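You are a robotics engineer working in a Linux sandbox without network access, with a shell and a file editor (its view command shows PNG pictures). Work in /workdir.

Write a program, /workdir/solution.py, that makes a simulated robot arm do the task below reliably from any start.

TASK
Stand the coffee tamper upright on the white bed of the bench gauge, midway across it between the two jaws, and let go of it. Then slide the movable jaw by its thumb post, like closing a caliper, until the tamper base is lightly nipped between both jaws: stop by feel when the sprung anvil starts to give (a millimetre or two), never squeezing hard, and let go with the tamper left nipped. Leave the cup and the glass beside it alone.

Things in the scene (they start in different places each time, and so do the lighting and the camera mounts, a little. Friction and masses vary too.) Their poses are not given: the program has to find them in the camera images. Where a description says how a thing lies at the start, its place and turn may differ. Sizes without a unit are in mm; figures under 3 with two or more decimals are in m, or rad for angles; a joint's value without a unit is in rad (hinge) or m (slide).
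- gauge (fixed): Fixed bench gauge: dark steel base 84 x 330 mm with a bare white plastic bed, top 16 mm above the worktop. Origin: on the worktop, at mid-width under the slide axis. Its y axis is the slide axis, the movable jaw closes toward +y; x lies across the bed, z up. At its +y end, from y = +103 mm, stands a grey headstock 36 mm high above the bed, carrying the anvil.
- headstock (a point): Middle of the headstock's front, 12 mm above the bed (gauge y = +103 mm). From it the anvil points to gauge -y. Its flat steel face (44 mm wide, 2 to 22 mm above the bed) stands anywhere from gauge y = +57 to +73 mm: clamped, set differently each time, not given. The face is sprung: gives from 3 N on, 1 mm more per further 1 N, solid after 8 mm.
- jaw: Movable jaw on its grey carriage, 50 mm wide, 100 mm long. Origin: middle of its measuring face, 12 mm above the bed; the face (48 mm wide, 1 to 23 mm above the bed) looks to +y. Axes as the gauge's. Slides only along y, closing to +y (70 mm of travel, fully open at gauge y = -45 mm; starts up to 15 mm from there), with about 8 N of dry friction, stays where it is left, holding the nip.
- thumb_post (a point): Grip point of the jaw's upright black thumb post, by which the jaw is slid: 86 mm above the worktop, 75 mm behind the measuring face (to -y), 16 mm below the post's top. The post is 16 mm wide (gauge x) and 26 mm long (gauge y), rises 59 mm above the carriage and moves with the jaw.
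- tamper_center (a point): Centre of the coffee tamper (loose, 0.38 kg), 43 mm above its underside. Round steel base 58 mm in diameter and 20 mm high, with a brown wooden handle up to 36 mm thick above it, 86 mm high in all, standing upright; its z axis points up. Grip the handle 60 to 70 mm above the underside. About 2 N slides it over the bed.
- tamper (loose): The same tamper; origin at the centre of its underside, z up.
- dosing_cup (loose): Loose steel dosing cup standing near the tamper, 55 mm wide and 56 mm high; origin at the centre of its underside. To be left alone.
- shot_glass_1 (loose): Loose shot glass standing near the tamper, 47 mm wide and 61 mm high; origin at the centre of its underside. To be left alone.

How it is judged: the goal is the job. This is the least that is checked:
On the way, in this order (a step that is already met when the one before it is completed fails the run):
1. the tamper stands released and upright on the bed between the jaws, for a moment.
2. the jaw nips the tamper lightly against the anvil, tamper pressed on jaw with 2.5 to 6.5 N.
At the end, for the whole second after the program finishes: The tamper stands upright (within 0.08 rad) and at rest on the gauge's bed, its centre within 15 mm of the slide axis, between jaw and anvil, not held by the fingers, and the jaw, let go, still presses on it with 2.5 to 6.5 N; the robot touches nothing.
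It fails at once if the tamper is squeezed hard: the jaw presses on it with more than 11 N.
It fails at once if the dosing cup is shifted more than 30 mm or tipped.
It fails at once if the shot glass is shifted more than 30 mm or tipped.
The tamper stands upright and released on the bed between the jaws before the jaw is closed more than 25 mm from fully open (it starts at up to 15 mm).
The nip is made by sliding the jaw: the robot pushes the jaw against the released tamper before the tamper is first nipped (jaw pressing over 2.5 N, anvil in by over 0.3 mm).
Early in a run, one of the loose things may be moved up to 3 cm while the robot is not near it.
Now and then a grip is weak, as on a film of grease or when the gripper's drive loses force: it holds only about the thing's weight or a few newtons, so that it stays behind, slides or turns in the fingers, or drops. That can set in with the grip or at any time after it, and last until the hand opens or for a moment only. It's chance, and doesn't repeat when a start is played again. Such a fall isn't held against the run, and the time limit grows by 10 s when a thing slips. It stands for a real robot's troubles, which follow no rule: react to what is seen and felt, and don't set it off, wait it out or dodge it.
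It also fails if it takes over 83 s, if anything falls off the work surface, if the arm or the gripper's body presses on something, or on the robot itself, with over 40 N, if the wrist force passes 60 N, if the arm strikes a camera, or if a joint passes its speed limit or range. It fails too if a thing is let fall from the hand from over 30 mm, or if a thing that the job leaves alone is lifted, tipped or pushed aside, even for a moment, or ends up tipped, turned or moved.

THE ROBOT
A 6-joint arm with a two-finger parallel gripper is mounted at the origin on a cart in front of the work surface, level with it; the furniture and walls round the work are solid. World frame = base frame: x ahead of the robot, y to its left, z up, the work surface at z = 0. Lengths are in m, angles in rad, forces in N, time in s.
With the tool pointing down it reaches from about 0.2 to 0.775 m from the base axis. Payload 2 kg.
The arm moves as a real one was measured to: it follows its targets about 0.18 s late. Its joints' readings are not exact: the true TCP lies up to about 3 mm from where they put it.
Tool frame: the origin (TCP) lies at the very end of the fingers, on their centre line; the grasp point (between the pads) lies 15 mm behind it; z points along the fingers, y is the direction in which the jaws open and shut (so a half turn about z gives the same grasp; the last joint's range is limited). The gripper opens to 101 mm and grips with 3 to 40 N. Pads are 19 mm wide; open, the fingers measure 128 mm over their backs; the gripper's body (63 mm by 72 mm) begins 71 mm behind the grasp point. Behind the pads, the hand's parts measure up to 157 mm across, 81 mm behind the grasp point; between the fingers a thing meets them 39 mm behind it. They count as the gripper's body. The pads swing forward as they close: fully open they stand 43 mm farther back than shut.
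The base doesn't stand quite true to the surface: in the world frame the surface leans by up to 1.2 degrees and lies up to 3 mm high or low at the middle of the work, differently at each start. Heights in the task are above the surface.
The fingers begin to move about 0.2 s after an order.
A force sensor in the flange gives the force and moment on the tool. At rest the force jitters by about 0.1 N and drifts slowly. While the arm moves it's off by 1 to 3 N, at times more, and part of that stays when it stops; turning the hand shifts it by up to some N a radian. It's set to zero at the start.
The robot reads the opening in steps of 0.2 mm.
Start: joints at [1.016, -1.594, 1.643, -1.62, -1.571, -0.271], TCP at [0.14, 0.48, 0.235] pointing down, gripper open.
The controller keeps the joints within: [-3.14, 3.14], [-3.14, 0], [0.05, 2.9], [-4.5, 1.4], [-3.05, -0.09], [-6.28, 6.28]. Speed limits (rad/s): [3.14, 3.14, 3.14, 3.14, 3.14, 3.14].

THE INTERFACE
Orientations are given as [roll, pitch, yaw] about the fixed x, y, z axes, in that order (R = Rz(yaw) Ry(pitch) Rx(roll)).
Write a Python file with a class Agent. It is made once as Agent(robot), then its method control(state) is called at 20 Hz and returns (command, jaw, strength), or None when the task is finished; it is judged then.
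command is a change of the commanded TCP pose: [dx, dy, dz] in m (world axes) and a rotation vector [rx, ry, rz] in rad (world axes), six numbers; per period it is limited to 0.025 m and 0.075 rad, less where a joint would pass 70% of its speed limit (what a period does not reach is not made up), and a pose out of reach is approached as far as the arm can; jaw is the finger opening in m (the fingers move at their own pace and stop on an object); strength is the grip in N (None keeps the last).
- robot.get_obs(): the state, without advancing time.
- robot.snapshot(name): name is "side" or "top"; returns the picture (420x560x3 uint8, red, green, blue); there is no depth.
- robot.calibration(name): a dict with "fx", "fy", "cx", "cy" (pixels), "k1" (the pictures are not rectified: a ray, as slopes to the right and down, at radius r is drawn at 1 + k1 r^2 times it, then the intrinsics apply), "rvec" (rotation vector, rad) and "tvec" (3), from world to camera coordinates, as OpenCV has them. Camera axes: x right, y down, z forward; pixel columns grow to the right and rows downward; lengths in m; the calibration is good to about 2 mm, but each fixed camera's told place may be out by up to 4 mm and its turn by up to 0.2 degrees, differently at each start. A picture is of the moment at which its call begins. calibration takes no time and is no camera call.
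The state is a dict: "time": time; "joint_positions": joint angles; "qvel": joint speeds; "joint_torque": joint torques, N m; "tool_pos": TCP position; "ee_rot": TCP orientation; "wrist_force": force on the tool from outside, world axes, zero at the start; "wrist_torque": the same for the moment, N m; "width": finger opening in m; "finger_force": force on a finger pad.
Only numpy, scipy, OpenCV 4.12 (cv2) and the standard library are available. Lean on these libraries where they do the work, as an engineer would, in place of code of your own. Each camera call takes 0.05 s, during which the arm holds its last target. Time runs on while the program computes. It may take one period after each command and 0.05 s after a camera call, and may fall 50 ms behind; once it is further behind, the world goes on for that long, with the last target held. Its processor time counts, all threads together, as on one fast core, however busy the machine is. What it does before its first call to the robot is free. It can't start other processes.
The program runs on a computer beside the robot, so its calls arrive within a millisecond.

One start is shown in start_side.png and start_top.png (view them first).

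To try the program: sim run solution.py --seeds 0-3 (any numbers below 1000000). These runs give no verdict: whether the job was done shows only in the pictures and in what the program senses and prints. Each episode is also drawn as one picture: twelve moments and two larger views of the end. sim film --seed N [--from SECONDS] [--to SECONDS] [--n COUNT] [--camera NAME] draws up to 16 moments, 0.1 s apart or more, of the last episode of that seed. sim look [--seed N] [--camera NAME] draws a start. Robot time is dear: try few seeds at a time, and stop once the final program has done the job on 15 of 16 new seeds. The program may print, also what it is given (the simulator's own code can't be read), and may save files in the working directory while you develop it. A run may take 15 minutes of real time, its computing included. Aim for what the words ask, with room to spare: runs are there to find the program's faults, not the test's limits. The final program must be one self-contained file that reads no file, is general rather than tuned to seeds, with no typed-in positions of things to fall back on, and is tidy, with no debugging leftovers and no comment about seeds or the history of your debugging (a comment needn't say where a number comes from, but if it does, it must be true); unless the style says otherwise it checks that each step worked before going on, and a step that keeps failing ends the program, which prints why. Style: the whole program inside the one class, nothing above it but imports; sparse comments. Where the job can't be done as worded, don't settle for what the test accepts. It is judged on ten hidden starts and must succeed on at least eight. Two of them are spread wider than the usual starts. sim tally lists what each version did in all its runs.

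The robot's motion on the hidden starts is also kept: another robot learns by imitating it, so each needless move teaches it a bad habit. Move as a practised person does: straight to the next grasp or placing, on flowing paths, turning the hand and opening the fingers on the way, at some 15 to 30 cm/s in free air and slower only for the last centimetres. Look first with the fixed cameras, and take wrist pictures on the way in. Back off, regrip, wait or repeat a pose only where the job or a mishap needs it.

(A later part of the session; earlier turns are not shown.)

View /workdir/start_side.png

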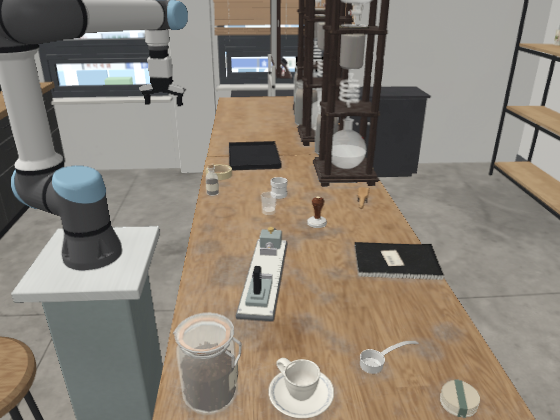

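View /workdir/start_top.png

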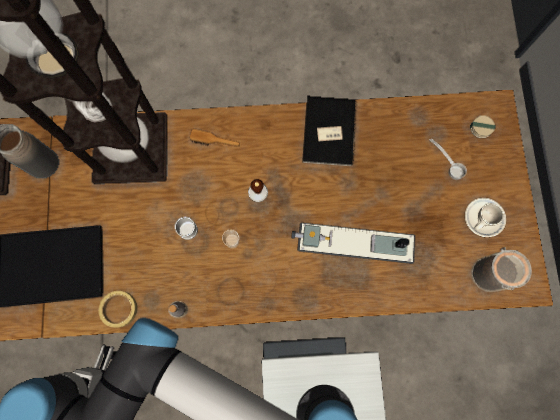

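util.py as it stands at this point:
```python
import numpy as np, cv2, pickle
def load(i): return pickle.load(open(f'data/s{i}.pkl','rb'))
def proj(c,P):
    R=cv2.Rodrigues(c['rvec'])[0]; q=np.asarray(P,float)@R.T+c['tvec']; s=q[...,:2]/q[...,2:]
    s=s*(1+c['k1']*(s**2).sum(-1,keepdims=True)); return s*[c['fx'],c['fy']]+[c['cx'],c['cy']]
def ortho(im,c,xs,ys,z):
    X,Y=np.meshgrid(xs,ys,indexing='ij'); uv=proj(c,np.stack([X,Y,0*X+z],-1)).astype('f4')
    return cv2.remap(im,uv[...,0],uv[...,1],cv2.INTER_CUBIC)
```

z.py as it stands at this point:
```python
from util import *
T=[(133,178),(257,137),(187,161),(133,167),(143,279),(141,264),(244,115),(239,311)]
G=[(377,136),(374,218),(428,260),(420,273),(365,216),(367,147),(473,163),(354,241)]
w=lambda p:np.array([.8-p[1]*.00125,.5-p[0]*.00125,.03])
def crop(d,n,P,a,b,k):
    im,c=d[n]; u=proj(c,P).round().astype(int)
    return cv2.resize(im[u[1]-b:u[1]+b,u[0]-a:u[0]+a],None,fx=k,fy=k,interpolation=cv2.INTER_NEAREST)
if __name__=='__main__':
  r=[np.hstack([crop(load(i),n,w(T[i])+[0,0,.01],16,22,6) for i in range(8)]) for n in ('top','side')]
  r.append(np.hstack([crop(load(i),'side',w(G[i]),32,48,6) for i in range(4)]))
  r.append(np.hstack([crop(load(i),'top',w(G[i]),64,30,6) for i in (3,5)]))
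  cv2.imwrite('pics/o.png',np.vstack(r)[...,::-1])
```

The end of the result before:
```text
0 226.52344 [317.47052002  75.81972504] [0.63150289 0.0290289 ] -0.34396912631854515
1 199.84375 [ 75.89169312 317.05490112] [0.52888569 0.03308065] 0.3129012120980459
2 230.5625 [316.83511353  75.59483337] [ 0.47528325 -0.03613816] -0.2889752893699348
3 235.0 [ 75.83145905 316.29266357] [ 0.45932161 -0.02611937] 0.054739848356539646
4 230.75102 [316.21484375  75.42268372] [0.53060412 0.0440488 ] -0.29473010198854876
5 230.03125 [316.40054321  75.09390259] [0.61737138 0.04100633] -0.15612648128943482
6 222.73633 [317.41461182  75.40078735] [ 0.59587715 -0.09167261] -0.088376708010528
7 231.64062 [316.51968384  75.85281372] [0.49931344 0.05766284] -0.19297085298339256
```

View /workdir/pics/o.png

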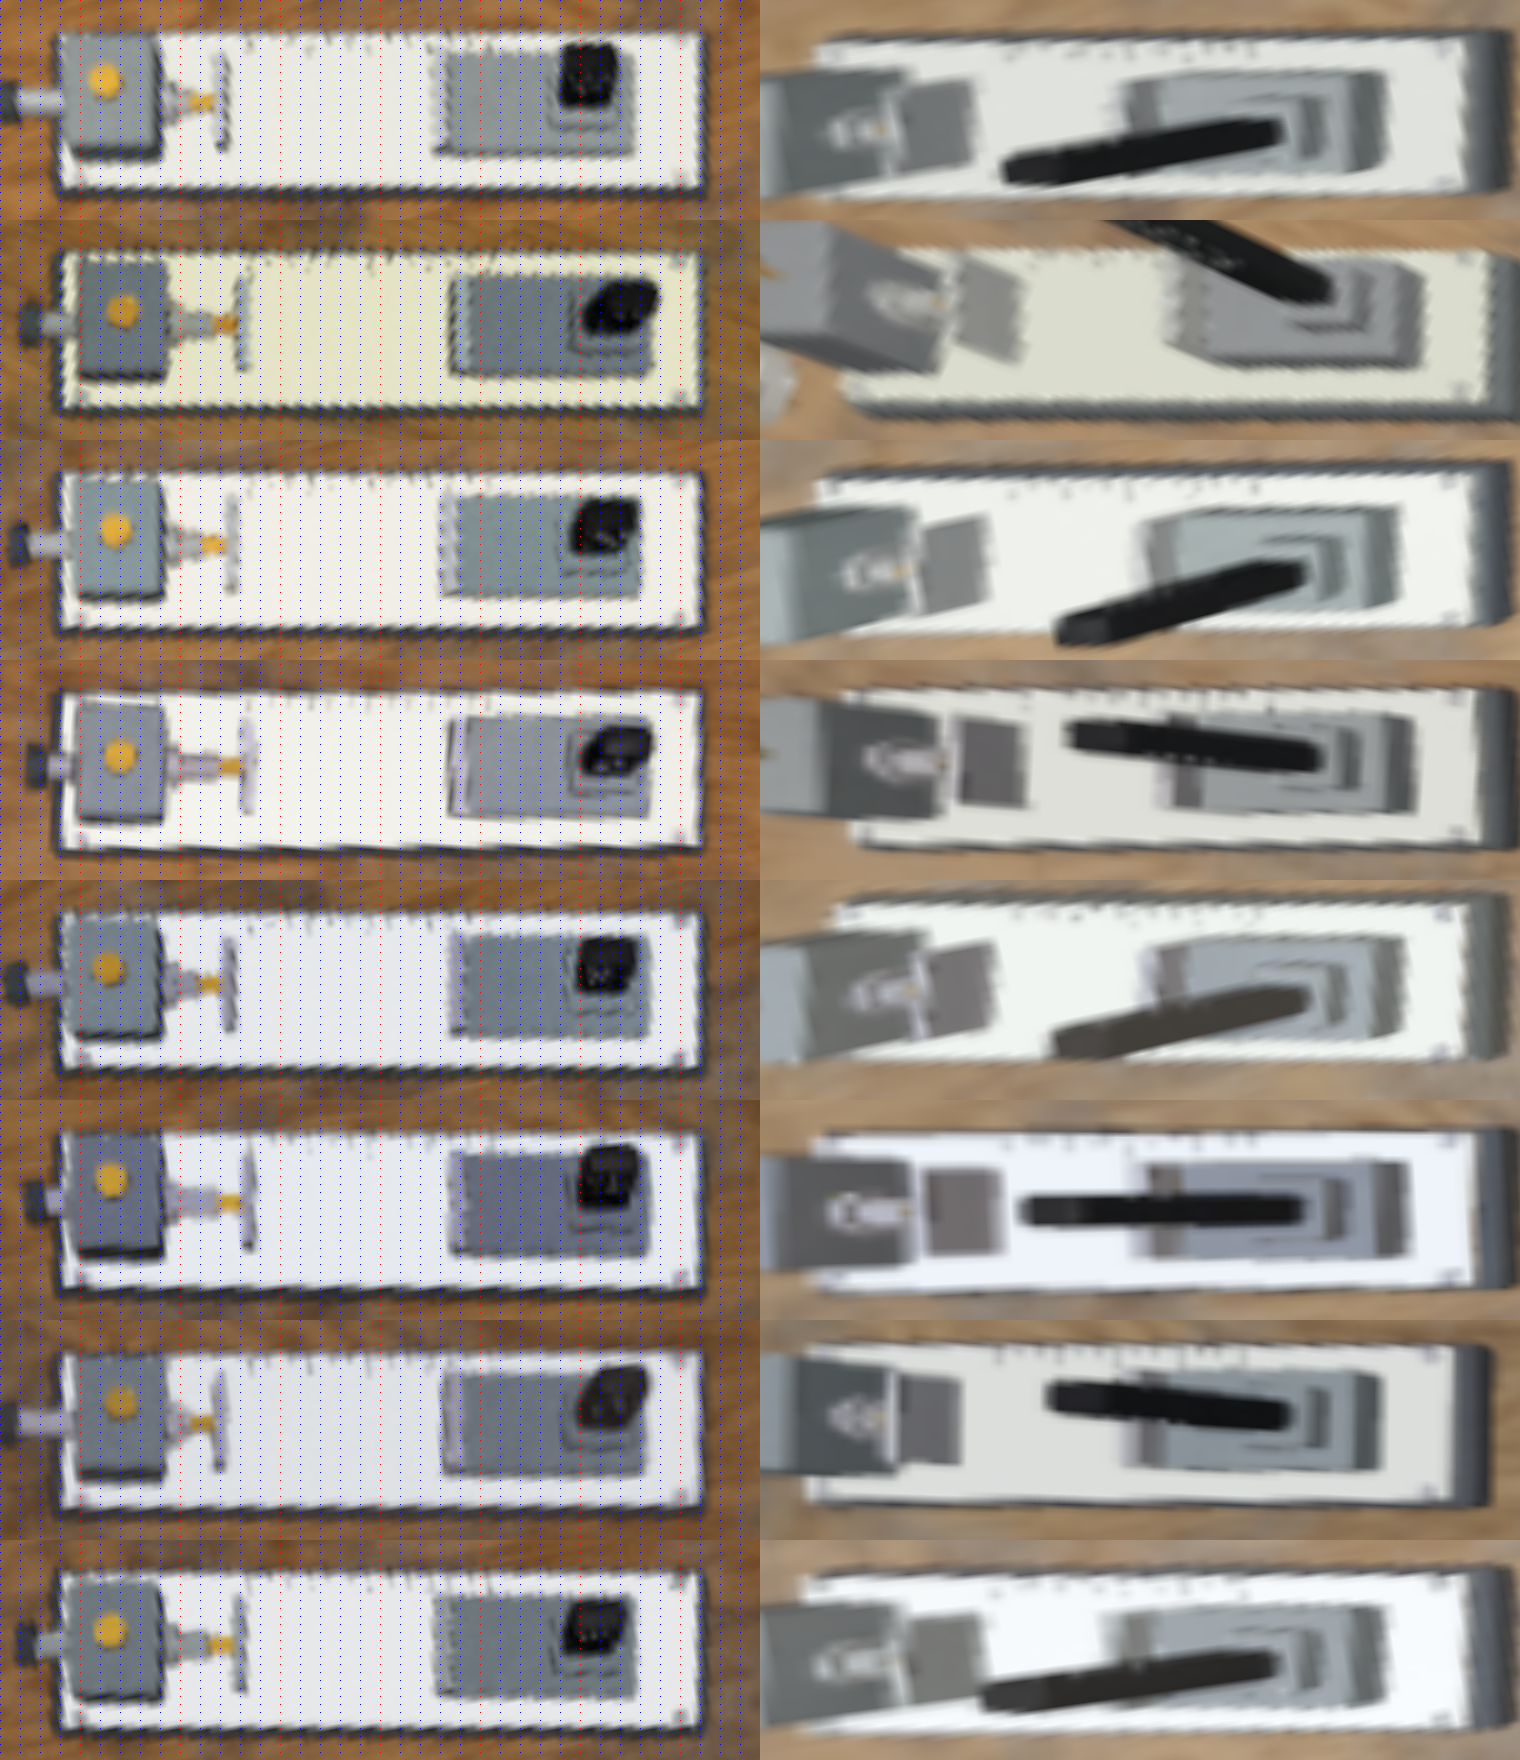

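```bash
cd /workdir; cat > part_see.py <<'E'
    # ---- seeing ----

    def look(self, name):
        return self.robot.snapshot(name).astype(np.float32), self.cameras[name]

    @staticmethod
    def camera(calibration):
        cam = dict(calibration, R=Rotation.from_rotvec(np.array(calibration["rvec"])).as_matrix())
        cam["eye"] = -cam["R"].T @ cam["tvec"]
        return cam

    @staticmethod
    def axes(yaw):
        return Rotation.from_euler("z", yaw).as_matrix().T

    @staticmethod
    def rectify(view, origin, u, v, us, vs):
        """The picture resampled on the world points origin + us[i] * u + vs[j] * v."""
        image, cam = view
        o, u, v = cam["R"] @ origin + cam["tvec"], cam["R"] @ u, cam["R"] @ v
        x, y, z = (np.add.outer(o[k] + u[k] * us, v[k] * vs).astype(np.float32) for k in range(3))
        x, y = x / z, y / z
        bend = 1 + float(cam["k1"]) * (x * x + y * y)
        cols, rows = x * bend * cam["fx"] + cam["cx"], y * bend * cam["fy"] + cam["cy"]
        return cv2.remap(image, cols.astype(np.float32), rows.astype(np.float32), cv2.INTER_LINEAR)

    @staticmethod
    def peak(ticks, profile):
        """Centre of the highest hump of a profile."""
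        weight = np.clip(profile - 0.5 * profile.max(), 0, None)
        labels = ndimage.label(weight > 0)[0]
        return np.average(ticks, weights=weight * (labels == labels[profile.argmax()]) + 1e-12)

    def edge(self, view, origin, u, v, us, vs, sign):
        """Where along v the mean brightness over us rises (sign 1) or falls (sign -1)."""
        profile = self.rectify(view, origin, u, v, us, vs).min(2).mean(0)
        return self.peak(vs, sign * ndimage.gaussian_filter1d(profile, 2, order=1))

    def bed_middle(self, view, origin, yaw, y0, y1):
        ex, ey, ez = self.axes(yaw)
        ys, xs = np.arange(y0, y1, 0.002), np.arange(-0.012, 0.012, 0.0005)
        return np.mean([self.edge(view, origin + self.BED * ez, ey, ex, ys, xs + s * 0.039, -s)
                        for s in (-1, 1)])

    def find_gauge(self, top):
        """Origin and yaw of the gauge, from the outline of its white bed."""
        step = 0.003
        xs, ys = np.arange(0.2, 0.9, step), np.arange(-0.65, 0.65, step)
        white = self.rectify(top, self.BED * self.UP, *self.axes(0)[:2], xs, ys).min(2)
        fits = []
        for level in np.percentile(white, 99.5) * np.array([0.65, 0.75, 0.85]):
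            mask = (white > level).astype(np.uint8)
            for outline in cv2.findContours(mask, cv2.RETR_EXTERNAL, cv2.CHAIN_APPROX_SIMPLE)[0]:
                box = cv2.minAreaRect(outline)
                short, long = np.sort(box[1]) * step
                fits.append((2 * abs(short - 0.076) + abs(long - 0.317), box))
        misfit, box = min(fits, key=lambda fit: fit[0], default=(1, None))
        if misfit > 0.03:
            return None
        corners = cv2.boxPoints(box)[:, ::-1] * step + [xs[0], ys[0]]
        side = max(corners[1] - corners[0], corners[2] - corners[1], key=np.linalg.norm)
        yaw, centre = np.arctan2(-side[0], side[1]), np.append(corners.mean(0), 0)

        # The brass fittings mark the headstock's end.
        ys = np.arange(-0.15, 0.151, step)
        bed = self.rectify(top, centre + 0.04 * self.UP, *self.axes(yaw)[:2],
                           np.arange(-0.018, 0.019, step), ys)
        if ys[(bed[..., 0] - bed[..., 2]).max(0).argmax()] < 0:
            yaw += np.pi
        ex, ey, ez = self.axes(yaw)
        rear = self.bed_middle(top, centre, yaw, -0.145, -0.035)
        front = self.bed_middle(top, centre, yaw, 0.02, 0.1)
        end = self.edge(top, centre + self.BED * ez, ex, ey, np.arange(-0.025, 0.026, 0.002),
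                        np.arange(-0.175, -0.145, 0.0005), 1)
        origin = centre + (0.4 * rear + 0.6 * front) * ex + (end + 0.165) * ey
        return origin, yaw - np.arctan2(front - rear, 0.15)

    def find_anvil(self, top, origin, yaw):
        ex, ey, ez = self.axes(yaw)
        xs, ys = np.arange(0.008, 0.021, 0.001), np.arange(0.045, 0.084, 0.0005)
        profile = self.rectify(top, origin + 0.033 * ez, ex, ey, np.r_[-xs, xs], ys).mean((0, 2))
        return self.peak(ys, profile.max() - profile) - 0.002

    def find_jaw(self, top, origin, yaw):
        ex, ey, ez = self.axes(yaw)
        xs, ys = np.arange(-0.02, 0.021, 0.001), np.arange(-0.06, -0.015, 0.0005)
        profile = self.rectify(top, origin + 0.028 * ez, ex, ey, xs, ys).mean((0, 2))
        bed, carriage = profile[-10:].mean(), profile[:10].mean()
        return ys[np.flatnonzero(profile <= 0.6 * bed + 0.4 * carriage)[-1]] - 0.001

    def find_tamper(self, top, near, reach):
        """Foot of the standing tamper: a brass dot in a dark brown knob, over a bright base."""
        step, (ex, ey, ez) = 0.002, self.axes(0)
        ticks = np.arange(-reach, reach, step)
        near = near * [1, 1, 0]
        floor = self.floor_at(near)
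        plan = self.rectify(top, near + (floor + 0.086) * ez, ex, ey, ticks, ticks)
        green = cv2.GaussianBlur(plan[..., 1], (0, 0), 0.8)
        radius = np.hypot(*np.mgrid[-8:9, -8:9]) * step
        ring = (radius > 0.0105) & (radius < 0.0145)
        contrast = green / (cv2.dilate(green, ring.astype(np.uint8)) + 15)
        for i, j in sorted(np.argwhere((contrast > 1.4) & (contrast == cv2.dilate(contrast, np.ones((9, 9))))),
                           key=lambda ij: -contrast[tuple(ij)]):
            foot, fine = near + [ticks[i], ticks[j], floor], np.arange(-0.026, 0.0261, 0.001)
            radius = np.hypot.outer(fine, fine)
            knob = self.rectify(top, foot + 0.086 * ez, ex, ey, fine, fine)
            base = self.rectify(top, foot + 0.012 * ez, ex, ey, fine, fine)[abs(radius - 0.022) < 0.003]
            wood = knob[abs(radius - 0.012) < 0.002].mean(0)
            steel = (base.min(1) > 0.65 * base.max(1)) & (base[:, 1] > 2 * wood[1])
            if wood[0] > 1.2 * wood[1] and steel.mean() > 0.3:
                dot = knob[..., 1] * (radius < 0.009)
                dot = np.clip(dot - (dot.max() + wood[1]) / 2, 0, None)
                return foot + np.append(fine[0] + 0.001 * np.array(ndimage.center_of_mass(dot)), 0)
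        return None

    def sight_knob(self, side, foot):
        """A point on the side camera's ray through the knob of a tamper standing near foot."""
        step, knob = 0.001, foot + self.KNOB * self.UP
        ray = knob - side[1]["eye"]
        across = np.cross(ray, self.UP)
        up = np.cross(across, ray)
        across, up = across / np.linalg.norm(across), up / np.linalg.norm(up)
        patch = self.rectify(side, knob, up, across, np.arange(-55, 51) * step, np.arange(-70, 71) * step)
        red, green = patch[..., 0], patch[..., 1]
        brown = np.clip(2.5 - 3 * green / np.percentile(green, 60), 0, 1) * np.clip((red - green - 4) / 8, 0, 1)
        half = np.interp(np.arange(-30, 26), [-30, -18, -6, 0, 6, 12, 15, 16], [10, 12, 17, 18, 17, 12, 6, -1])
        shape = np.clip(half[:, None] - abs(np.arange(-25, 26)) + 0.5, 0, 1).astype(np.float32)
        match = cv2.matchTemplate(brown.astype(np.float32), shape, cv2.TM_CCOEFF_NORMED)
        if match.max() < 0.7:
            return None
        i, j = ndimage.center_of_mass(np.clip(match - match.max() + 0.05, 0, None))
        return knob + step * ((i - 25) * up + (j - 45) * across)

    def clear_yaw(self, top, foot, wanted):
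        """The hand yaw nearest to wanted that has bare wood under both fingers."""
        ticks = np.arange(-0.13, 0.13, 0.003)
        plan = self.rectify(top, foot + 0.03 * self.UP, *self.axes(0)[:2], ticks, ticks)
        pale = plan[..., 2] > np.median(plan[..., 2]) + 0.3 * np.median(plan[..., 0])
        x, y = np.meshgrid(ticks, ticks, indexing="ij")

        def cost(turn):
            ex, ey, _ = self.axes(wanted + turn)
            lane = (abs(x * ex[0] + y * ex[1]) < 0.02) & (abs(abs(x * ey[0] + y * ey[1]) - 0.056) < 0.014)
            return pale[lane].mean() + 0.06 * abs(turn)

        return wanted + min(np.linspace(-0.9, 0.9, 19), key=cost)
E
cat > t1.py <<'E'
from util import *
import time
src='''import cv2
import numpy as np
from scipy import ndimage
from scipy.spatial.transform import Rotation
class A:
    UP=np.array([0,0,1.]);BED=.016;KNOB=.071
    def floor_at(s,p): return 0
'''+open('part_see.py').read().replace('if match.max() <','print("m",round(float(match.max()),2),end=" ")\n        if match.max() <')
exec(src); a=A(); np.set_printoptions(precision=1,suppress=True)
for i in range(8):
    d=load(i); top,side=[(d[n][0].astype('f4'),a.camera(d[n][1])) for n in('top','side')]
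    t=time.time(); o,yaw=a.find_gauge(top); an=a.find_anvil(top,o,yaw); j=a.find_jaw(top,o,yaw)
    f=a.find_tamper(top,np.array([.4,0,0]),.7); k=a.sight_knob(side,f); cy=a.clear_yaw(top,f,yaw)-yaw; t=time.time()-t
    ex,ey,ez=a.axes(yaw); ys=np.arange(.05,.1,.0005); p=a.rectify(top,o+.03*ez,ex,ey,np.arange(-.006,.006,.001),ys); p=(p[...,0]-p[...,2]).mean(0)
    br=a.peak(ys,p-p.min()); rear=a.edge(top,o+.028*ez,ex,ey,np.arange(-.022,-.01,.001),np.arange(-.155,-.125,.0005),-1)
    print(i,o*1e3,round(yaw,3),'anvil,jaw,brass-an,jaw-rear',np.array([an,j,br-an,j-rear])*1e3,f*1e3,(k-f-[0,0,.071])*1e3,'bed %.1f'%(1e3*a.bed_middle(side,o,yaw,-.14,.06)),round(cy,2),round(t,3))
im,c=load(0)['side']; u=proj(c,load(0)['st']['tool_pos']); u0=u.round().astype(int)
z=cv2.resize(im[u0[1]-70:u0[1]+20,u0[0]-45:u0[0]+45],None,fx=8,fy=8,interpolation=cv2.INTER_CUBIC)
for dz in (0,.02,.043): cv2.circle(z,tuple(((proj(c,load(0)['st']['tool_pos']+[0,0,dz])-u0+[45.5,70.5])*8).astype(int)),4,(255,0,0),-1)
cv2.imwrite('pics/o.png',z[...,::-1])
E
python3 t1.py
```

View /workdir/pics/o.png

```text
m 0.94 0 [633.7  34.3   0. ] -0.344 anvil,jaw,brass-an,jaw-rear [ 67.8 -35.   14.4  97.5] [579.9 333.    0. ] [-5.4  1.7  2.7] bed -4.2 0.0 0.046
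m 0.94 1 [527.3  39.    0. ] 0.313 anvil,jaw,brass-an,jaw-rear [ 63.2 -39.    9.1 100.9] [632.4 180.1   0. ] [ 6.4 -4.1 -6.4] bed 2.1 0.0 0.025
m 0.94 2 [477.1 -30.5   0. ] -0.289 anvil,jaw,brass-an,jaw-rear [ 65.5 -35.5  11.8  99.5] [602.1 265.4   0. ] [-4.8  1.8  2.9] bed -1.2 -0.3 0.021
m 0.93 3 [459.2 -20.1   0. ] 0.059 anvil,jaw,brass-an,jaw-rear [ 60.9 -38.5   8.6 100.3] [591.4 334.3   0. ] [ 2.6 -2.  -3.9] bed 1.5 0.0 0.021
m 0.94 4 [532.8  50.2   0. ] -0.295 anvil,jaw,brass-an,jaw-rear [ 65.2 -42.   12.3  98.4] [453.1 322.    0. ] [ 0.5 -0.9 -2. ] bed 3.8 0.0 0.022
m 0.94 5 [618.5  47.4   0. ] -0.156 anvil,jaw,brass-an,jaw-rear [ 55.4 -41.5  12.4  98.9] [471.9 324.7   0. ] [-2.8  1.3  3. ] bed -0.2 0.0 0.02
m 0.94 6 [596.6 -86.3   0. ] -0.084 anvil,jaw,brass-an,jaw-rear [ 74.1 -35.    9.8 100.6] [661.4 195.7   0. ] [4.1 0.4 2.3] bed 3.2 0.0 0.022
m 0.93 7 [500.7  64.    0. ] -0.192 anvil,jaw,brass-an,jaw-rear [ 60.4 -34.   11.5  99.7] [412.1 200.6   0. ] [-1.   0.9  2.2] bed -1.5 -0.6 0.02
```

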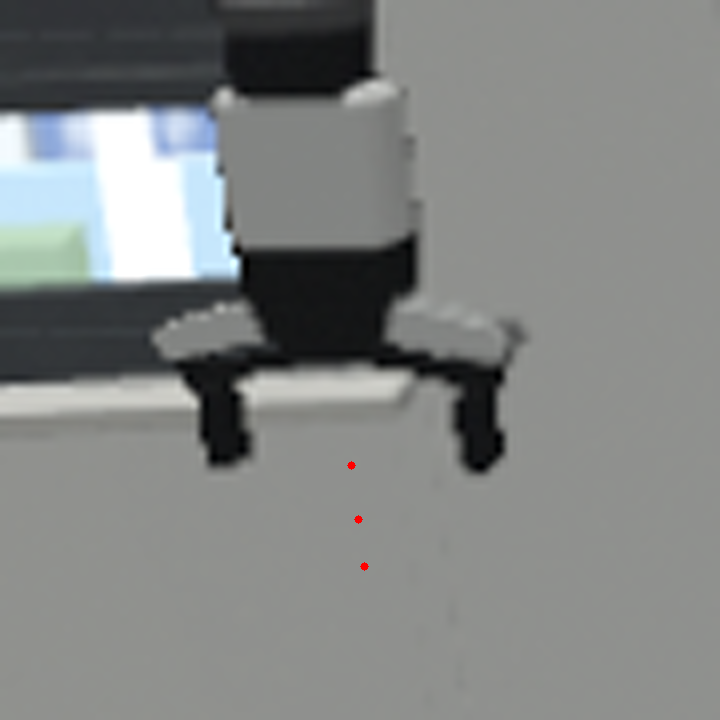

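```bash
cd /workdir; python3 - <<'E'
s=open('part_see.py').read()
a=s.index('    def find_anvil'); b=s.index('    def find_tamper')
s=s[:a]+'''    def find_anvil(self, top, origin, yaw):
        """Gauge y of the anvil's face, which stands 11 mm before the middle of its brass sleeve."""
        ex, ey, ez = self.axes(yaw)
        xs, ys = np.arange(-0.006, 0.0061, 0.001), np.arange(0.05, 0.1, 0.0005)
        colour = self.rectify(top, origin + 0.03 * ez, ex, ey, xs, ys).mean(0)
        brass = colour[:, 0] - colour[:, 2]
        return self.peak(ys, brass - brass.min()) - 0.011

    def find_jaw(self, top, origin, yaw):
        """Gauge y of the jaw's face, from the rear edge of its carriage."""
        ex, ey, ez = self.axes(yaw)
        xs = np.arange(0.01, 0.022, 0.001) * np.copysign(1, (top[1]["eye"] - origin) @ ex)
        return 0.1 + self.edge(top, origin + 0.028 * ez, ex, ey, xs, np.arange(-0.155, -0.122, 0.0005), -1)

'''+s[b:]
open('part_see.py','w').write(s)
E
cat > part_head.py <<'E'
import cv2
import numpy as np
from scipy import ndimage
from scipy.interpolate import BSpline
from scipy.spatial.transform import Rotation


class Agent:
    DT = 0.05
    UP = np.array([0.0, 0.0, 1.0])
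    BED = 0.016
    KNOB = 0.071

    def __init__(self, robot):
        cv2.setNumThreads(1)
        self.robot = robot
        self.cameras = {name: self.camera(robot.calibration(name)) for name in ("top", "side")}
        self.state = robot.get_obs()
        self.target, self.yaw = np.array(self.state["tool_pos"]), self.state["ee_rot"][2]
        self.opening, self.strength = self.state["width"], 30.0
        self.steps = self.job()

    def control(self, state):
        self.state = state
        return next(self.steps, None)

    def floor_at(self,p): return 0

    def step(self, target=None, yaw=None):
        move = np.zeros(3) if target is None else target - self.target
        turn = 0.0 if yaw is None else np.clip(yaw - self.yaw, -0.065, 0.065)
        move *= min(1, 0.02 / (np.linalg.norm(move) + 1e-9))
        self.target, self.yaw = self.target + move, self.yaw + turn
        return np.r_[move, 0, 0, turn], self.opening, self.strength

    def path(self, points, yaw=None, speed=0.28, end_speed=0.0):
        points = np.array([self.target, *points])
        degree = min(2, len(points) - 1)
        knots = np.r_[[0] * degree, np.linspace(0, 1, len(points) - degree + 1), [1] * degree]
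        curve = BSpline(knots, points, degree)(np.linspace(0, 1, 200))
        arc = np.r_[0, np.linalg.norm(np.diff(curve, axis=0), axis=1).cumsum()]
        yaw0, done, v = self.yaw, 0.0, 0.0
        turn = 0 if yaw is None else yaw - yaw0
        while done < arc[-1]:
            v = min(speed, v + 0.8 * self.DT, np.sqrt(end_speed ** 2 + 0.7 * (arc[-1] - done)))
            done += v * self.DT
            yield (np.array([np.interp(done, arc, c) for c in curve.T]), yaw0 + turn * min(1, done / arc[-1] / 0.85))

    def wait(self,n):
        for _ in range(n): yield self.step()

    def job(self):
        UP=self.UP
        top, side = self.look("top"), self.look("side")
        o, yaw = self.find_gauge(top)
        an, jaw = self.find_anvil(top,o,yaw), self.find_jaw(top,o,yaw)
        f = self.find_tamper(top, np.array([.4,0,0]), .7)
        k = self.sight_knob(side,f)-f-self.KNOB*UP
        ex,ey,ez = A = self.axes(yaw)
        o = o+[k[0]/2,0,0]; f0=f; f=f+[k[0]/2,0,k[2]*.4]
        cy=self.clear_yaw(top,f,yaw)
        self.opening=.078
        g=f+UP*(.066-.019)
        self.mark('approach',o=o,yaw=yaw,an=an,jaw=jaw,f=f)
        for n,(p,y) in enumerate(self.path([g+UP*.13,g+UP*.05,g],cy)):
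            yield self.step(p,y)
            if n%8==7: self.shot()
        self.mark('close'); self.opening=0
        yield from self.wait(25)
        self.shot()
        q=o+ey*(an+jaw)/2+UP*(self.BED+.047)
        self.mark('carry')
        for p,y in self.path([g+UP*.06,g+UP*.11,q+UP*.094,q+UP*.05,q+UP*.012],yaw,end_speed=.02):
            yield self.step(p,y)
        self.mark('lower')
        for _ in range(40):
            if self.state['wrist_force'][2]>0: break
            yield self.step(self.target-UP*.0006)
        self.mark('touch')
        yield self.step(np.r_[self.target[:2],self.state['tool_pos'][2]])
        yield from self.wait(10)
        self.shot(); self.mark('open'); self.opening=.06
        yield from self.wait(12)
        g=o+ey*(jaw-.075)+UP*(.086-.017); h=self.target
        self.mark('hop')
        for p,y in self.path([h+UP*.06,g+UP*.06,g]):
            yield self.step(p,y)
        yield from self.wait(5)
        self.shot(); self.mark('close2'); self.opening=0
        yield from self.wait(25)
        self.shot(); self.mark('slide')
        while True:
            F=A@self.state['wrist_force']; y=(self.target-o)@ey
            if F[1]<-17 or y>an-.133+.008: break
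            v=.001 if y<an-.133-.012 else .00025
            yield self.step(self.target+ey*v+np.clip(F[0],-10,10)*ex*5e-6+np.clip(F[2],-10,10)*ez*5e-6)
        self.mark('stop')
        yield from self.wait(15)
        self.mark('open2'); self.opening=.06
        yield from self.wait(15)
        for p,y in self.path([self.target+UP*.06]):
            yield self.step(p,y)
        self.shot()

E
cat > part_log.py <<'E'

import pickle
_Base = Agent
class Agent(_Base):
    def __init__(s, robot):
        s.L=[]; s.M=[]; s.S=[]
        super().__init__(robot)
        s.id=int(abs(s.cameras['top']['tvec'][0])*1e8)%100000
    def mark(s,n,**k): s.M.append((s.state['time'],n,k))
    def shot(s): s.S.append((s.state['time'],s.robot.snapshot('top'),s.robot.snapshot('side')))
    def control(s, st):
        r=super().control(st); s.L.append(dict(st,target=s.target.copy(),opening=s.opening))
        if r is None or len(s.L)%40==0: pickle.dump((s.L,s.M,s.S,s.cameras),open('data/l_%d.pkl'%s.id,'wb'))
        if len(s.L)==1: print('log',s.id)
        return r
E
cat part_head.py part_see.py part_log.py > exp.py; sim run exp.py --seeds 0-1; python3 -c "import matplotlib"
```

```text
seed 0: ran (16.4 s)
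  peaks (forces smoothed over 0.04 s; joint_speed as a share of its limit): {'wrist_N': 12.55, 'joint_speed': 0.21}
  printed:
    log 57507
seed 1: ran (19.8 s)
  peaks (forces smoothed over 0.04 s; joint_speed as a share of its limit): {'wrist_N': 14.55, 'joint_speed': 0.2}
  printed:
    log 66682
seed 0 drawn, picture: /workdir/pics/film_10_0.png
seed 1 drawn, picture: /workdir/pics/film_10_1.png
2 run
Traceback (most recent call last):
  File "<string>", line 1, in <module>
    import matplotlib
ModuleNotFoundError: No module named 'matplotlib'
```

View /workdir/pics/film_10_0.png

```bash
cd /workdir; cat > dump.py <<'E'
from util import *
import sys
L,M,S,C=pickle.load(open(f'data/l_{sys.argv[1]}.pkl','rb')); t0,t1,k=float(sys.argv[2]),float(sys.argv[3]),int(sys.argv[4])
m=[x[2] for x in M if 'o' in x[2]][0]; c,s=np.cos(m['yaw']),np.sin(m['yaw']); A=np.array([[c,s,0],[-s,c,0],[0,0,1]])
print(m,[(round(t,2),n) for t,n,_ in M])
for r in [r for r in L if t0<=r['time']<=t1][::k]:
    print('%.2f'%r['time'],'T %.1f %.1f %.1f'%tuple(A@(r['target']-m['o'])*1e3),'P %.1f %.2f %.1f'%tuple(A@(r['tool_pos']-m['o'])*1e3),'F %.1f %.1f %.1f'%tuple(A@r['wrist_force']),'w %.1f %.0f'%(r['width']*1e3,r['finger_force']))
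E
python3 dump.py 57507 0 30 2
```

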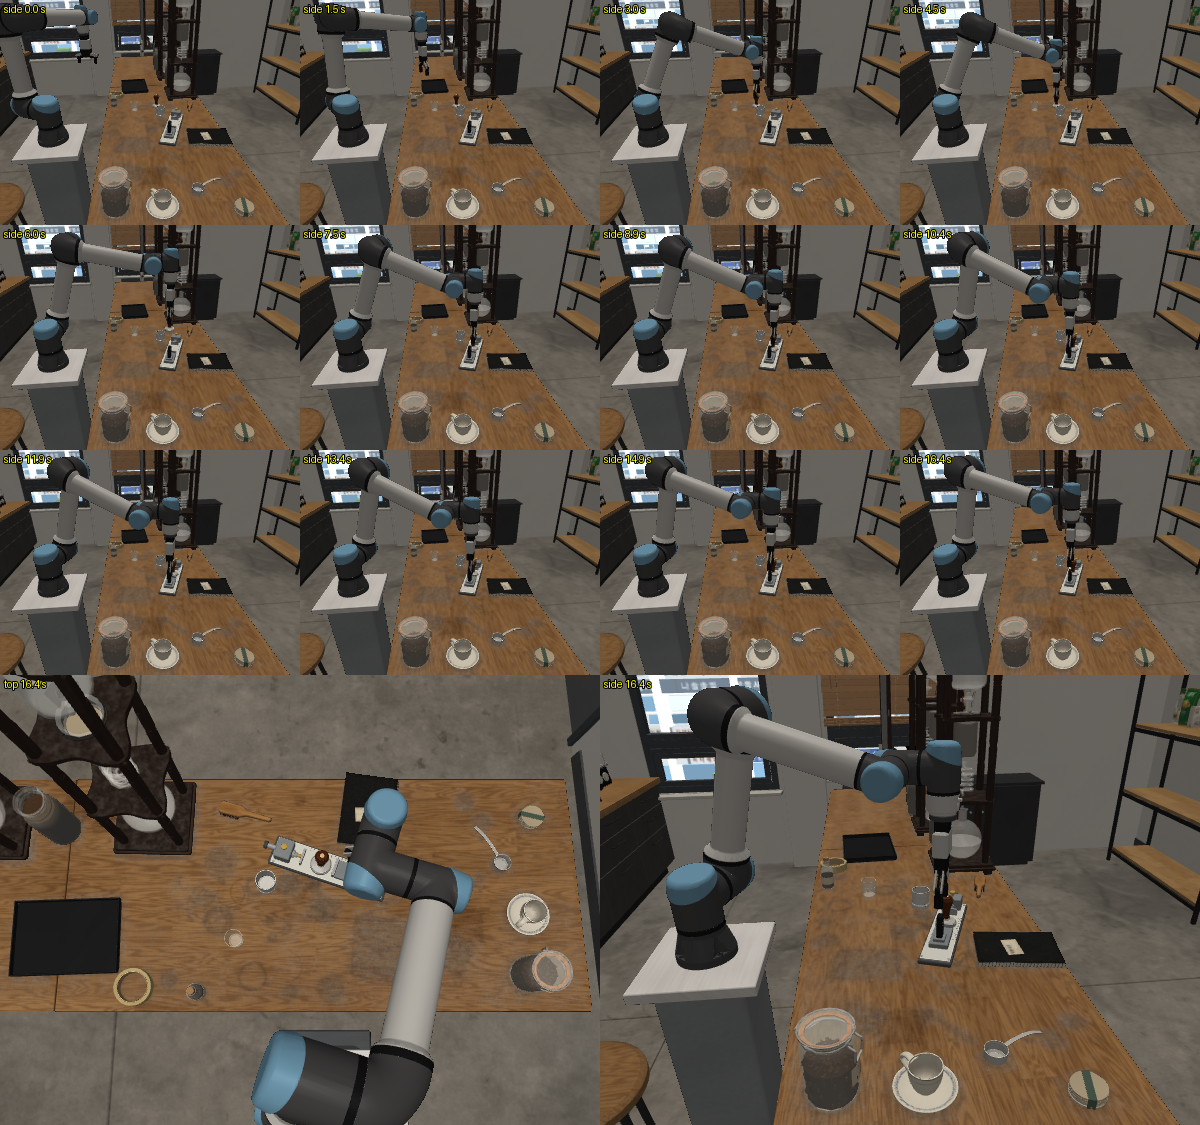

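```text
{'o': array([0.63099679, 0.03425755, 0.        ]), 'yaw': np.float64(-0.3436413581856158), 'an': np.float64(0.07119897774557572), 'jaw': np.float64(-0.032448018605764434), 'f': array([0.57718829, 0.3330356 , 0.00107277])} [(0.0, 'approach'), (3.2, 'close'), (4.45, 'carry'), (6.6, 'lower'), (7.9, 'touch'), (8.45, 'open'), (9.15, 'hop'), (10.6, 'close2'), (11.95, 'slide'), (12.9, 'stop'), (13.65, 'open2')]
0.00 T -610.5 254.3 234.7 P -612.5 254.25 235.0 F 0.0 0.0 0.0 w 100.9 0
0.20 T -600.6 254.5 233.5 P -612.2 254.26 235.0 F -1.1 -0.1 -0.2 w 100.9 0
0.30 T -582.7 254.8 231.3 P -609.0 254.35 234.6 F -1.5 -1.1 0.4 w 100.9 0
0.40 T -556.9 255.3 228.0 P -599.8 254.61 233.5 F -1.2 -0.3 0.6 w 94.6 0
0.50 T -529.2 255.9 224.3 P -583.3 255.11 231.4 F -0.1 -0.1 0.1 w 84.7 0
0.70 T -501.4 256.4 220.6 P -548.2 255.77 226.8 F -0.0 -0.2 -0.3 w 77.9 0
0.80 T -473.7 256.9 216.8 P -529.8 256.29 224.4 F 1.0 0.2 -0.7 w 77.9 0
0.90 T -446.0 257.5 212.8 P -505.7 256.94 221.2 F 2.5 -0.4 -0.5 w 77.9 0
1.00 T -418.3 258.0 208.7 P -479.2 257.58 217.6 F 3.4 -0.1 -0.9 w 77.9 0
1.20 T -390.6 258.5 204.5 P -438.1 257.97 211.6 F 4.9 0.3 -0.7 w 77.9 0
1.30 T -363.0 259.1 200.0 P -419.2 258.47 209.0 F 3.8 -1.4 -0.1 w 77.9 0
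1.40 T -335.4 259.6 195.4 P -395.0 259.10 205.3 F 5.4 0.2 -0.6 w 77.9 0
1.50 T -307.8 260.1 190.4 P -368.6 259.70 201.0 F 6.5 -0.4 -0.2 w 77.9 0
1.70 T -280.3 260.7 185.1 P -327.6 260.07 193.9 F 6.8 -3.3 -0.1 w 77.9 0
1.80 T -252.9 261.2 179.4 P -308.8 260.61 190.7 F 7.4 -3.6 -0.4 w 77.9 0
1.90 T -225.7 261.7 172.9 P -284.7 261.22 186.1 F 9.4 -4.5 -0.1 w 77.9 0
2.00 T -198.7 262.3 165.5 P -258.5 261.80 180.6 F 8.8 -4.7 -0.5 w 77.9 0
2.20 T -172.4 262.8 155.9 P -218.0 262.13 170.7 F 7.7 -6.0 0.0 w 77.9 0
2.30 T -151.4 263.2 139.4 P -199.7 262.74 165.6 F 8.9 -5.4 0.7 w 77.9 0
2.40 T -151.3 263.2 115.0 P -177.3 263.30 156.4 F 11.0 -7.0 -0.1 w 77.9 0
2.50 T -151.3 263.2 94.3 P -161.0 263.39 140.0 F 11.5 -8.1 -0.2 w 77.9 0
2.70 T -151.3 263.2 77.2 P -152.4 263.18 108.6 F 10.6 -8.3 -0.4 w 77.9 0
2.80 T -151.3 263.2 63.9 P -151.4 263.38 95.7 F 11.5 -8.7 -0.5 w 77.9 0
2.90 T -151.3 263.2 54.3 P -151.3 263.32 80.9 F 11.6 -8.6 0.0 w 77.9 0
3.00 T -151.3 263.2 48.7 P -151.3 263.23 67.7 F 11.0 -9.4 -0.5 w 77.9 0
3.20 T -151.3 263.2 48.1 P -151.4 263.18 53.2 F 10.7 -9.0 -0.0 w 77.9 0
3.30 T -151.3 263.2 48.1 P -151.4 263.14 50.1 F 10.5 -8.5 -0.3 w 77.9 0
3.40 T -151.3 263.2 48.1 P -151.4 263.16 48.8 F 10.3 -8.8 0.2 w 77.9 0
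3.50 T -151.3 263.2 48.1 P -151.4 263.17 48.3 F 10.0 -8.3 -0.1 w 66.7 0
3.60 T -151.3 263.2 48.1 P -151.3 263.18 48.2 F 9.8 -8.5 -0.2 w 54.0 0
3.70 T -151.3 263.2 48.1 P -151.3 263.18 48.1 F 9.9 -8.4 -0.2 w 41.2 0
3.80 T -151.3 263.2 48.1 P -151.2 263.30 48.4 F 9.8 -9.3 3.1 w 34.8 27
3.90 T -151.3 263.2 48.1 P -151.2 263.29 48.4 F 10.0 -9.5 3.2 w 34.8 27
4.00 T -151.3 263.2 48.1 P -151.2 263.30 48.4 F 9.7 -9.3 3.2 w 34.8 27
4.10 T -151.3 263.2 48.1 P -151.2 263.29 48.4 F 9.8 -9.5 3.3 w 34.8 27
4.20 T -151.3 263.2 48.1 P -151.2 263.29 48.4 F 9.8 -9.3 3.4 w 34.8 27
4.30 T -151.3 263.2 48.1 P -151.2 263.29 48.4 F 9.9 -9.3 3.4 w 34.8 27
4.40 T -151.3 263.2 48.1 P -151.2 263.29 48.4 F 9.8 -9.3 3.5 w 34.8 27
4.60 T -151.3 263.2 54.1 P -151.2 263.30 48.4 F 10.0 -9.1 3.1 w 34.8 27
4.70 T -151.3 263.2 68.1 P -151.6 263.00 49.1 F 10.3 -8.7 -4.4 w 34.8 28
4.80 T -151.3 263.2 90.1 P -151.7 262.86 54.7 F 10.3 -8.6 -5.7 w 34.8 28
4.90 T -151.3 263.2 118.1 P -151.6 262.93 67.5 F 11.1 -8.7 -5.3 w 34.8 28
5.00 T -147.5 256.9 143.1 P -151.4 263.11 87.7 F 11.1 -8.9 -5.4 w 34.8 28
5.10 T -133.4 234.3 151.4 P -150.6 262.65 112.5 F 8.7 -7.4 -4.5 w 34.8 28
5.20 T -118.8 210.7 154.9 P -145.1 254.21 133.7 F 10.0 -7.4 -3.7 w 34.8 28
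5.30 T -104.0 187.0 156.6 P -134.2 236.63 145.8 F 11.3 -7.1 -4.1 w 34.8 28
5.40 T -89.3 163.2 157.4 P -120.9 215.00 151.9 F 9.7 -8.0 -5.0 w 34.8 28
5.50 T -74.5 139.4 157.5 P -106.6 191.96 155.0 F 10.0 -8.7 -3.9 w 34.8 28
5.60 T -59.8 115.6 157.2 P -92.0 168.44 156.4 F 10.0 -7.5 -3.2 w 34.8 28
5.70 T -45.0 91.9 156.2 P -77.3 144.75 156.8 F 11.1 -8.3 -3.8 w 34.8 28
5.80 T -30.3 68.1 154.2 P -62.5 121.03 156.6 F 10.5 -8.2 -3.7 w 34.8 28
5.90 T -15.7 44.7 150.6 P -47.8 97.30 155.7 F 10.4 -10.1 -2.7 w 34.8 28
6.00 T -3.2 24.5 143.1 P -33.1 73.65 153.8 F 11.4 -7.0 -3.6 w 34.8 28
6.10 T 0.0 19.4 124.1 P -18.9 50.78 150.0 F 10.7 -7.8 -2.6 w 34.8 28
6.20 T -0.0 19.4 106.4 P -7.6 32.61 141.2 F 12.2 -10.0 -2.4 w 34.8 28
6.30 T -0.0 19.4 92.4 P -2.5 23.95 126.2 F 10.3 -9.8 -3.3 w 34.8 28
6.40 T -0.0 19.4 82.1 P -0.9 20.86 110.1 F 10.7 -8.9 -4.2 w 34.8 28
6.50 T 0.0 19.4 75.8 P -0.4 19.83 96.1 F 9.9 -9.3 -4.3 w 34.8 28
6.60 T -0.0 19.4 74.4 P -0.3 19.48 85.3 F 10.9 -9.2 -4.1 w 34.8 28
6.70 T -0.0 19.4 73.2 P -0.4 19.36 78.6 F 11.4 -7.6 -4.3 w 34.8 28
6.80 T -0.0 19.4 72.0 P -0.3 19.34 75.3 F 9.8 -8.6 -4.1 w 34.8 28
6.90 T -0.0 19.4 70.8 P -0.3 19.33 73.4 F 10.2 -8.4 -2.8 w 34.8 28
7.00 T -0.0 19.4 69.6 P -0.3 19.32 72.0 F 10.1 -8.3 -3.8 w 34.8 28
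7.10 T -0.0 19.4 68.4 P -0.3 19.33 70.7 F 10.1 -8.1 -3.5 w 34.8 28
7.20 T -0.0 19.4 67.2 P -0.3 19.33 69.5 F 10.5 -7.6 -3.7 w 34.8 28
7.30 T -0.0 19.4 66.0 P -0.3 19.32 68.3 F 11.2 -8.5 -4.0 w 34.8 28
7.40 T -0.0 19.4 64.8 P -0.3 19.33 67.1 F 11.1 -8.7 -3.6 w 34.8 28
7.50 T -0.0 19.4 63.6 P -0.3 19.33 65.9 F 11.4 -8.3 -3.6 w 34.8 28
7.60 T -0.0 19.4 62.4 P -0.3 19.33 64.7 F 11.4 -7.9 -4.0 w 34.8 28
7.70 T -0.0 19.4 61.2 P -0.3 19.33 63.5 F 11.1 -7.7 -4.0 w 34.8 28
7.80 T -0.0 19.4 60.0 P -0.3 19.32 62.3 F 11.1 -7.4 -3.9 w 34.8 28
7.90 T -0.0 19.4 61.2 P -0.2 19.30 61.2 F 9.8 -8.5 3.8 w 34.8 28
8.00 T -0.0 19.4 61.2 P 0.2 19.40 61.1 F 8.8 -9.1 7.2 w 34.8 28
8.10 T -0.0 19.4 61.2 P 0.1 19.38 61.2 F 10.7 -8.3 2.5 w 34.8 28
8.20 T -0.0 19.4 61.2 P 0.1 19.36 61.2 F 11.2 -8.6 0.9 w 34.8 28
8.30 T -0.0 19.4 61.2 P 0.1 19.35 61.2 F 11.3 -8.5 0.5 w 34.8 28
8.40 T -0.0 19.4 61.2 P 0.1 19.35 61.2 F 11.3 -8.8 0.5 w 34.8 28
8.60 T -0.0 19.4 61.2 P 0.1 19.34 61.2 F 11.2 -8.6 0.6 w 34.8 28
8.70 T -0.0 19.4 61.2 P 0.1 19.35 61.2 F 11.3 -8.5 0.5 w 34.8 28
8.80 T -0.0 19.4 61.2 P -0.1 19.36 61.1 F 11.2 -8.4 0.4 w 39.9 0
8.90 T -0.0 19.4 61.2 P -0.0 19.37 61.2 F 10.8 -8.4 0.3 w 52.4 0
9.00 T -0.0 19.4 61.2 P 0.0 19.37 61.2 F 11.0 -8.5 0.2 w 60.0 0
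9.10 T -0.0 19.4 61.2 P -0.0 19.38 61.2 F 10.9 -8.4 0.2 w 60.0 0
9.20 T 0.0 19.2 67.2 P -0.0 19.38 61.2 F 11.0 -8.5 0.1 w 60.0 0
9.30 T -0.0 17.3 81.0 P -0.1 19.32 62.3 F 11.1 -8.6 -0.6 w 60.0 0
9.40 T 0.0 8.6 101.1 P -0.2 18.85 68.2 F 10.1 -8.9 -1.1 w 60.0 0
9.50 T -0.0 -13.0 118.3 P -0.1 16.11 80.6 F 10.5 -7.3 -1.5 w 60.0 0
9.60 T 0.0 -40.1 124.8 P 0.2 6.63 97.7 F 12.1 -8.0 0.8 w 60.0 0
9.70 T -0.0 -65.9 124.2 P 0.6 -11.82 112.5 F 11.1 -7.3 -0.1 w 60.0 0
9.80 T -0.0 -86.7 116.7 P 0.8 -35.66 120.6 F 11.2 -7.7 1.1 w 60.0 0
9.90 T 0.0 -99.5 103.5 P 0.8 -59.76 121.6 F 10.0 -8.3 0.6 w 60.0 0
10.00 T -0.0 -105.1 89.7 P 0.8 -80.01 115.7 F 10.2 -8.4 -0.4 w 60.0 0
10.10 T 0.0 -107.0 78.7 P 0.5 -93.86 104.9 F 11.5 -8.6 1.1 w 60.0 0
10.20 T 0.0 -107.4 71.5 P 0.3 -101.60 92.7 F 10.0 -9.0 -1.2 w 60.0 0
10.30 T 0.0 -107.4 69.0 P 0.1 -105.24 82.0 F 11.2 -8.7 0.3 w 60.0 0
10.40 T 0.0 -107.4 69.0 P -0.0 -106.69 74.5 F 10.5 -7.8 -0.5 w 60.0 0
10.50 T 0.0 -107.4 69.0 P -0.1 -107.20 70.9 F 10.6 -8.0 -0.1 w 60.0 0
10.60 T 0.0 -107.4 69.0 P -0.0 -107.37 69.6 F 10.9 -8.3 0.3 w 60.0 0
10.80 T 0.0 -107.4 69.0 P -0.0 -107.44 69.1 F 10.7 -8.4 0.4 w 60.0 0
10.90 T 0.0 -107.4 69.0 P -0.0 -107.44 69.0 F 10.8 -8.2 0.7 w 60.0 0
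11.00 T 0.0 -107.4 69.0 P -0.0 -107.44 69.0 F 11.0 -8.2 0.1 w 48.6 0
11.10 T 0.0 -107.4 69.0 P -0.0 -107.44 69.0 F 10.9 -8.5 0.3 w 35.9 0
11.20 T 0.0 -107.4 69.0 P 0.1 -107.05 69.3 F 5.7 -7.7 4.0 w 25.5 26
11.30 T 0.0 -107.4 69.0 P 0.0 -107.06 69.3 F 8.3 -7.4 5.1 w 25.5 27
11.40 T 0.0 -107.4 69.0 P 0.0 -107.06 69.3 F 8.2 -7.5 5.2 w 25.5 27
11.50 T 0.0 -107.4 69.0 P 0.0 -107.06 69.3 F 8.2 -7.4 4.9 w 25.5 27
11.60 T 0.0 -107.4 69.0 P 0.0 -107.06 69.3 F 8.2 -7.5 5.0 w 25.5 27
11.70 T 0.0 -107.4 69.0 P 0.0 -107.06 69.3 F 8.3 -7.5 4.8 w 25.5 27
11.80 T 0.0 -107.4 69.0 P 0.0 -107.06 69.3 F 8.4 -7.3 5.1 w 25.5 27
11.90 T 0.0 -107.4 69.0 P 0.0 -107.05 69.3 F 8.4 -7.4 4.9 w 25.5 27
12.10 T 0.1 -105.4 69.0 P 0.0 -107.05 69.3 F 8.3 -7.6 4.9 w 25.5 27
12.20 T 0.2 -103.4 69.1 P 0.0 -106.84 69.3 F 7.4 -11.8 5.7 w 25.5 28
12.30 T 0.2 -101.4 69.2 P 0.1 -106.33 69.4 F 5.5 -16.6 6.2 w 25.5 29
12.40 T 0.3 -99.4 69.2 P 0.1 -104.62 69.4 F 4.6 -16.9 6.3 w 25.5 29
12.50 T 0.3 -97.4 69.3 P 0.1 -102.70 69.4 F 5.8 -16.2 6.5 w 25.5 29
12.60 T 0.4 -95.4 69.4 P 0.0 -100.72 69.4 F 5.2 -16.1 6.4 w 25.5 29
12.70 T 0.4 -93.4 69.4 P 0.1 -98.73 69.5 F 4.5 -16.8 5.9 w 25.5 29
12.80 T 0.5 -91.4 69.5 P 0.0 -96.72 69.5 F 4.3 -15.9 5.8 w 25.5 29
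12.90 T 0.5 -90.4 69.5 P 0.0 -94.72 69.5 F 3.8 -17.0 5.9 w 25.5 29
13.00 T 0.5 -90.4 69.5 P 0.0 -92.82 69.6 F 4.1 -16.9 5.9 w 25.5 29
13.10 T 0.5 -90.4 69.5 P 0.0 -91.81 69.6 F 3.8 -16.4 5.7 w 25.5 29
13.20 T 0.5 -90.4 69.5 P 0.0 -91.45 69.6 F 3.6 -16.7 6.1 w 25.5 29
13.30 T 0.5 -90.4 69.5 P 0.0 -91.33 69.6 F 3.6 -17.3 5.5 w 25.5 29
13.40 T 0.5 -90.4 69.5 P 0.0 -91.28 69.6 F 3.2 -17.2 5.9 w 25.5 29
13.50 T 0.5 -90.4 69.5 P 0.0 -91.26 69.6 F 3.3 -17.2 5.8 w 25.5 29
13.60 T 0.5 -90.4 69.5 P 0.0 -91.26 69.6 F 3.1 -17.3 5.9 w 25.5 29
13.70 T 0.5 -90.4 69.5 P 0.0 -91.25 69.6 F 3.3 -17.1 5.8 w 25.5 29
13.80 T 0.5 -90.4 69.5 P 0.0 -91.26 69.6 F 3.1 -17.3 5.9 w 25.5 29
13.90 T 0.5 -90.4 69.5 P 0.3 -90.75 69.4 F 10.2 -8.3 0.2 w 30.6 0
14.00 T 0.5 -90.4 69.5 P 0.5 -90.47 69.5 F 9.9 -8.6 0.1 w 43.1 0
14.10 T 0.5 -90.4 69.5 P 0.5 -90.44 69.5 F 9.7 -8.7 0.2 w 55.9 0
14.20 T 0.5 -90.4 69.5 P 0.5 -90.44 69.5 F 10.0 -8.6 -0.3 w 60.0 0
14.30 T 0.5 -90.4 69.5 P 0.5 -90.44 69.5 F 9.9 -8.6 -0.2 w 60.0 0
14.40 T 0.5 -90.4 71.5 P 0.5 -90.45 69.5 F 10.0 -8.7 -0.3 w 60.0 0
14.50 T 0.5 -90.4 81.5 P 0.4 -90.45 69.7 F 9.9 -8.4 -0.2 w 60.0 0
14.60 T 0.5 -90.4 97.9 P 0.3 -90.46 72.9 F 10.8 -8.6 -1.4 w 60.0 0
14.70 T 0.5 -90.4 111.8 P 0.3 -90.47 81.9 F 10.6 -8.6 -1.5 w 60.0 0
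14.80 T 0.5 -90.4 122.0 P 0.6 -90.44 95.1 F 10.9 -8.9 0.0 w 60.0 0
14.90 T 0.5 -90.4 128.2 P 0.7 -90.43 108.1 F 10.4 -8.9 -0.6 w 60.0 0
15.00 T 0.5 -90.4 129.5 P 0.7 -90.43 118.5 F 10.3 -8.8 -0.6 w 60.0 0
```

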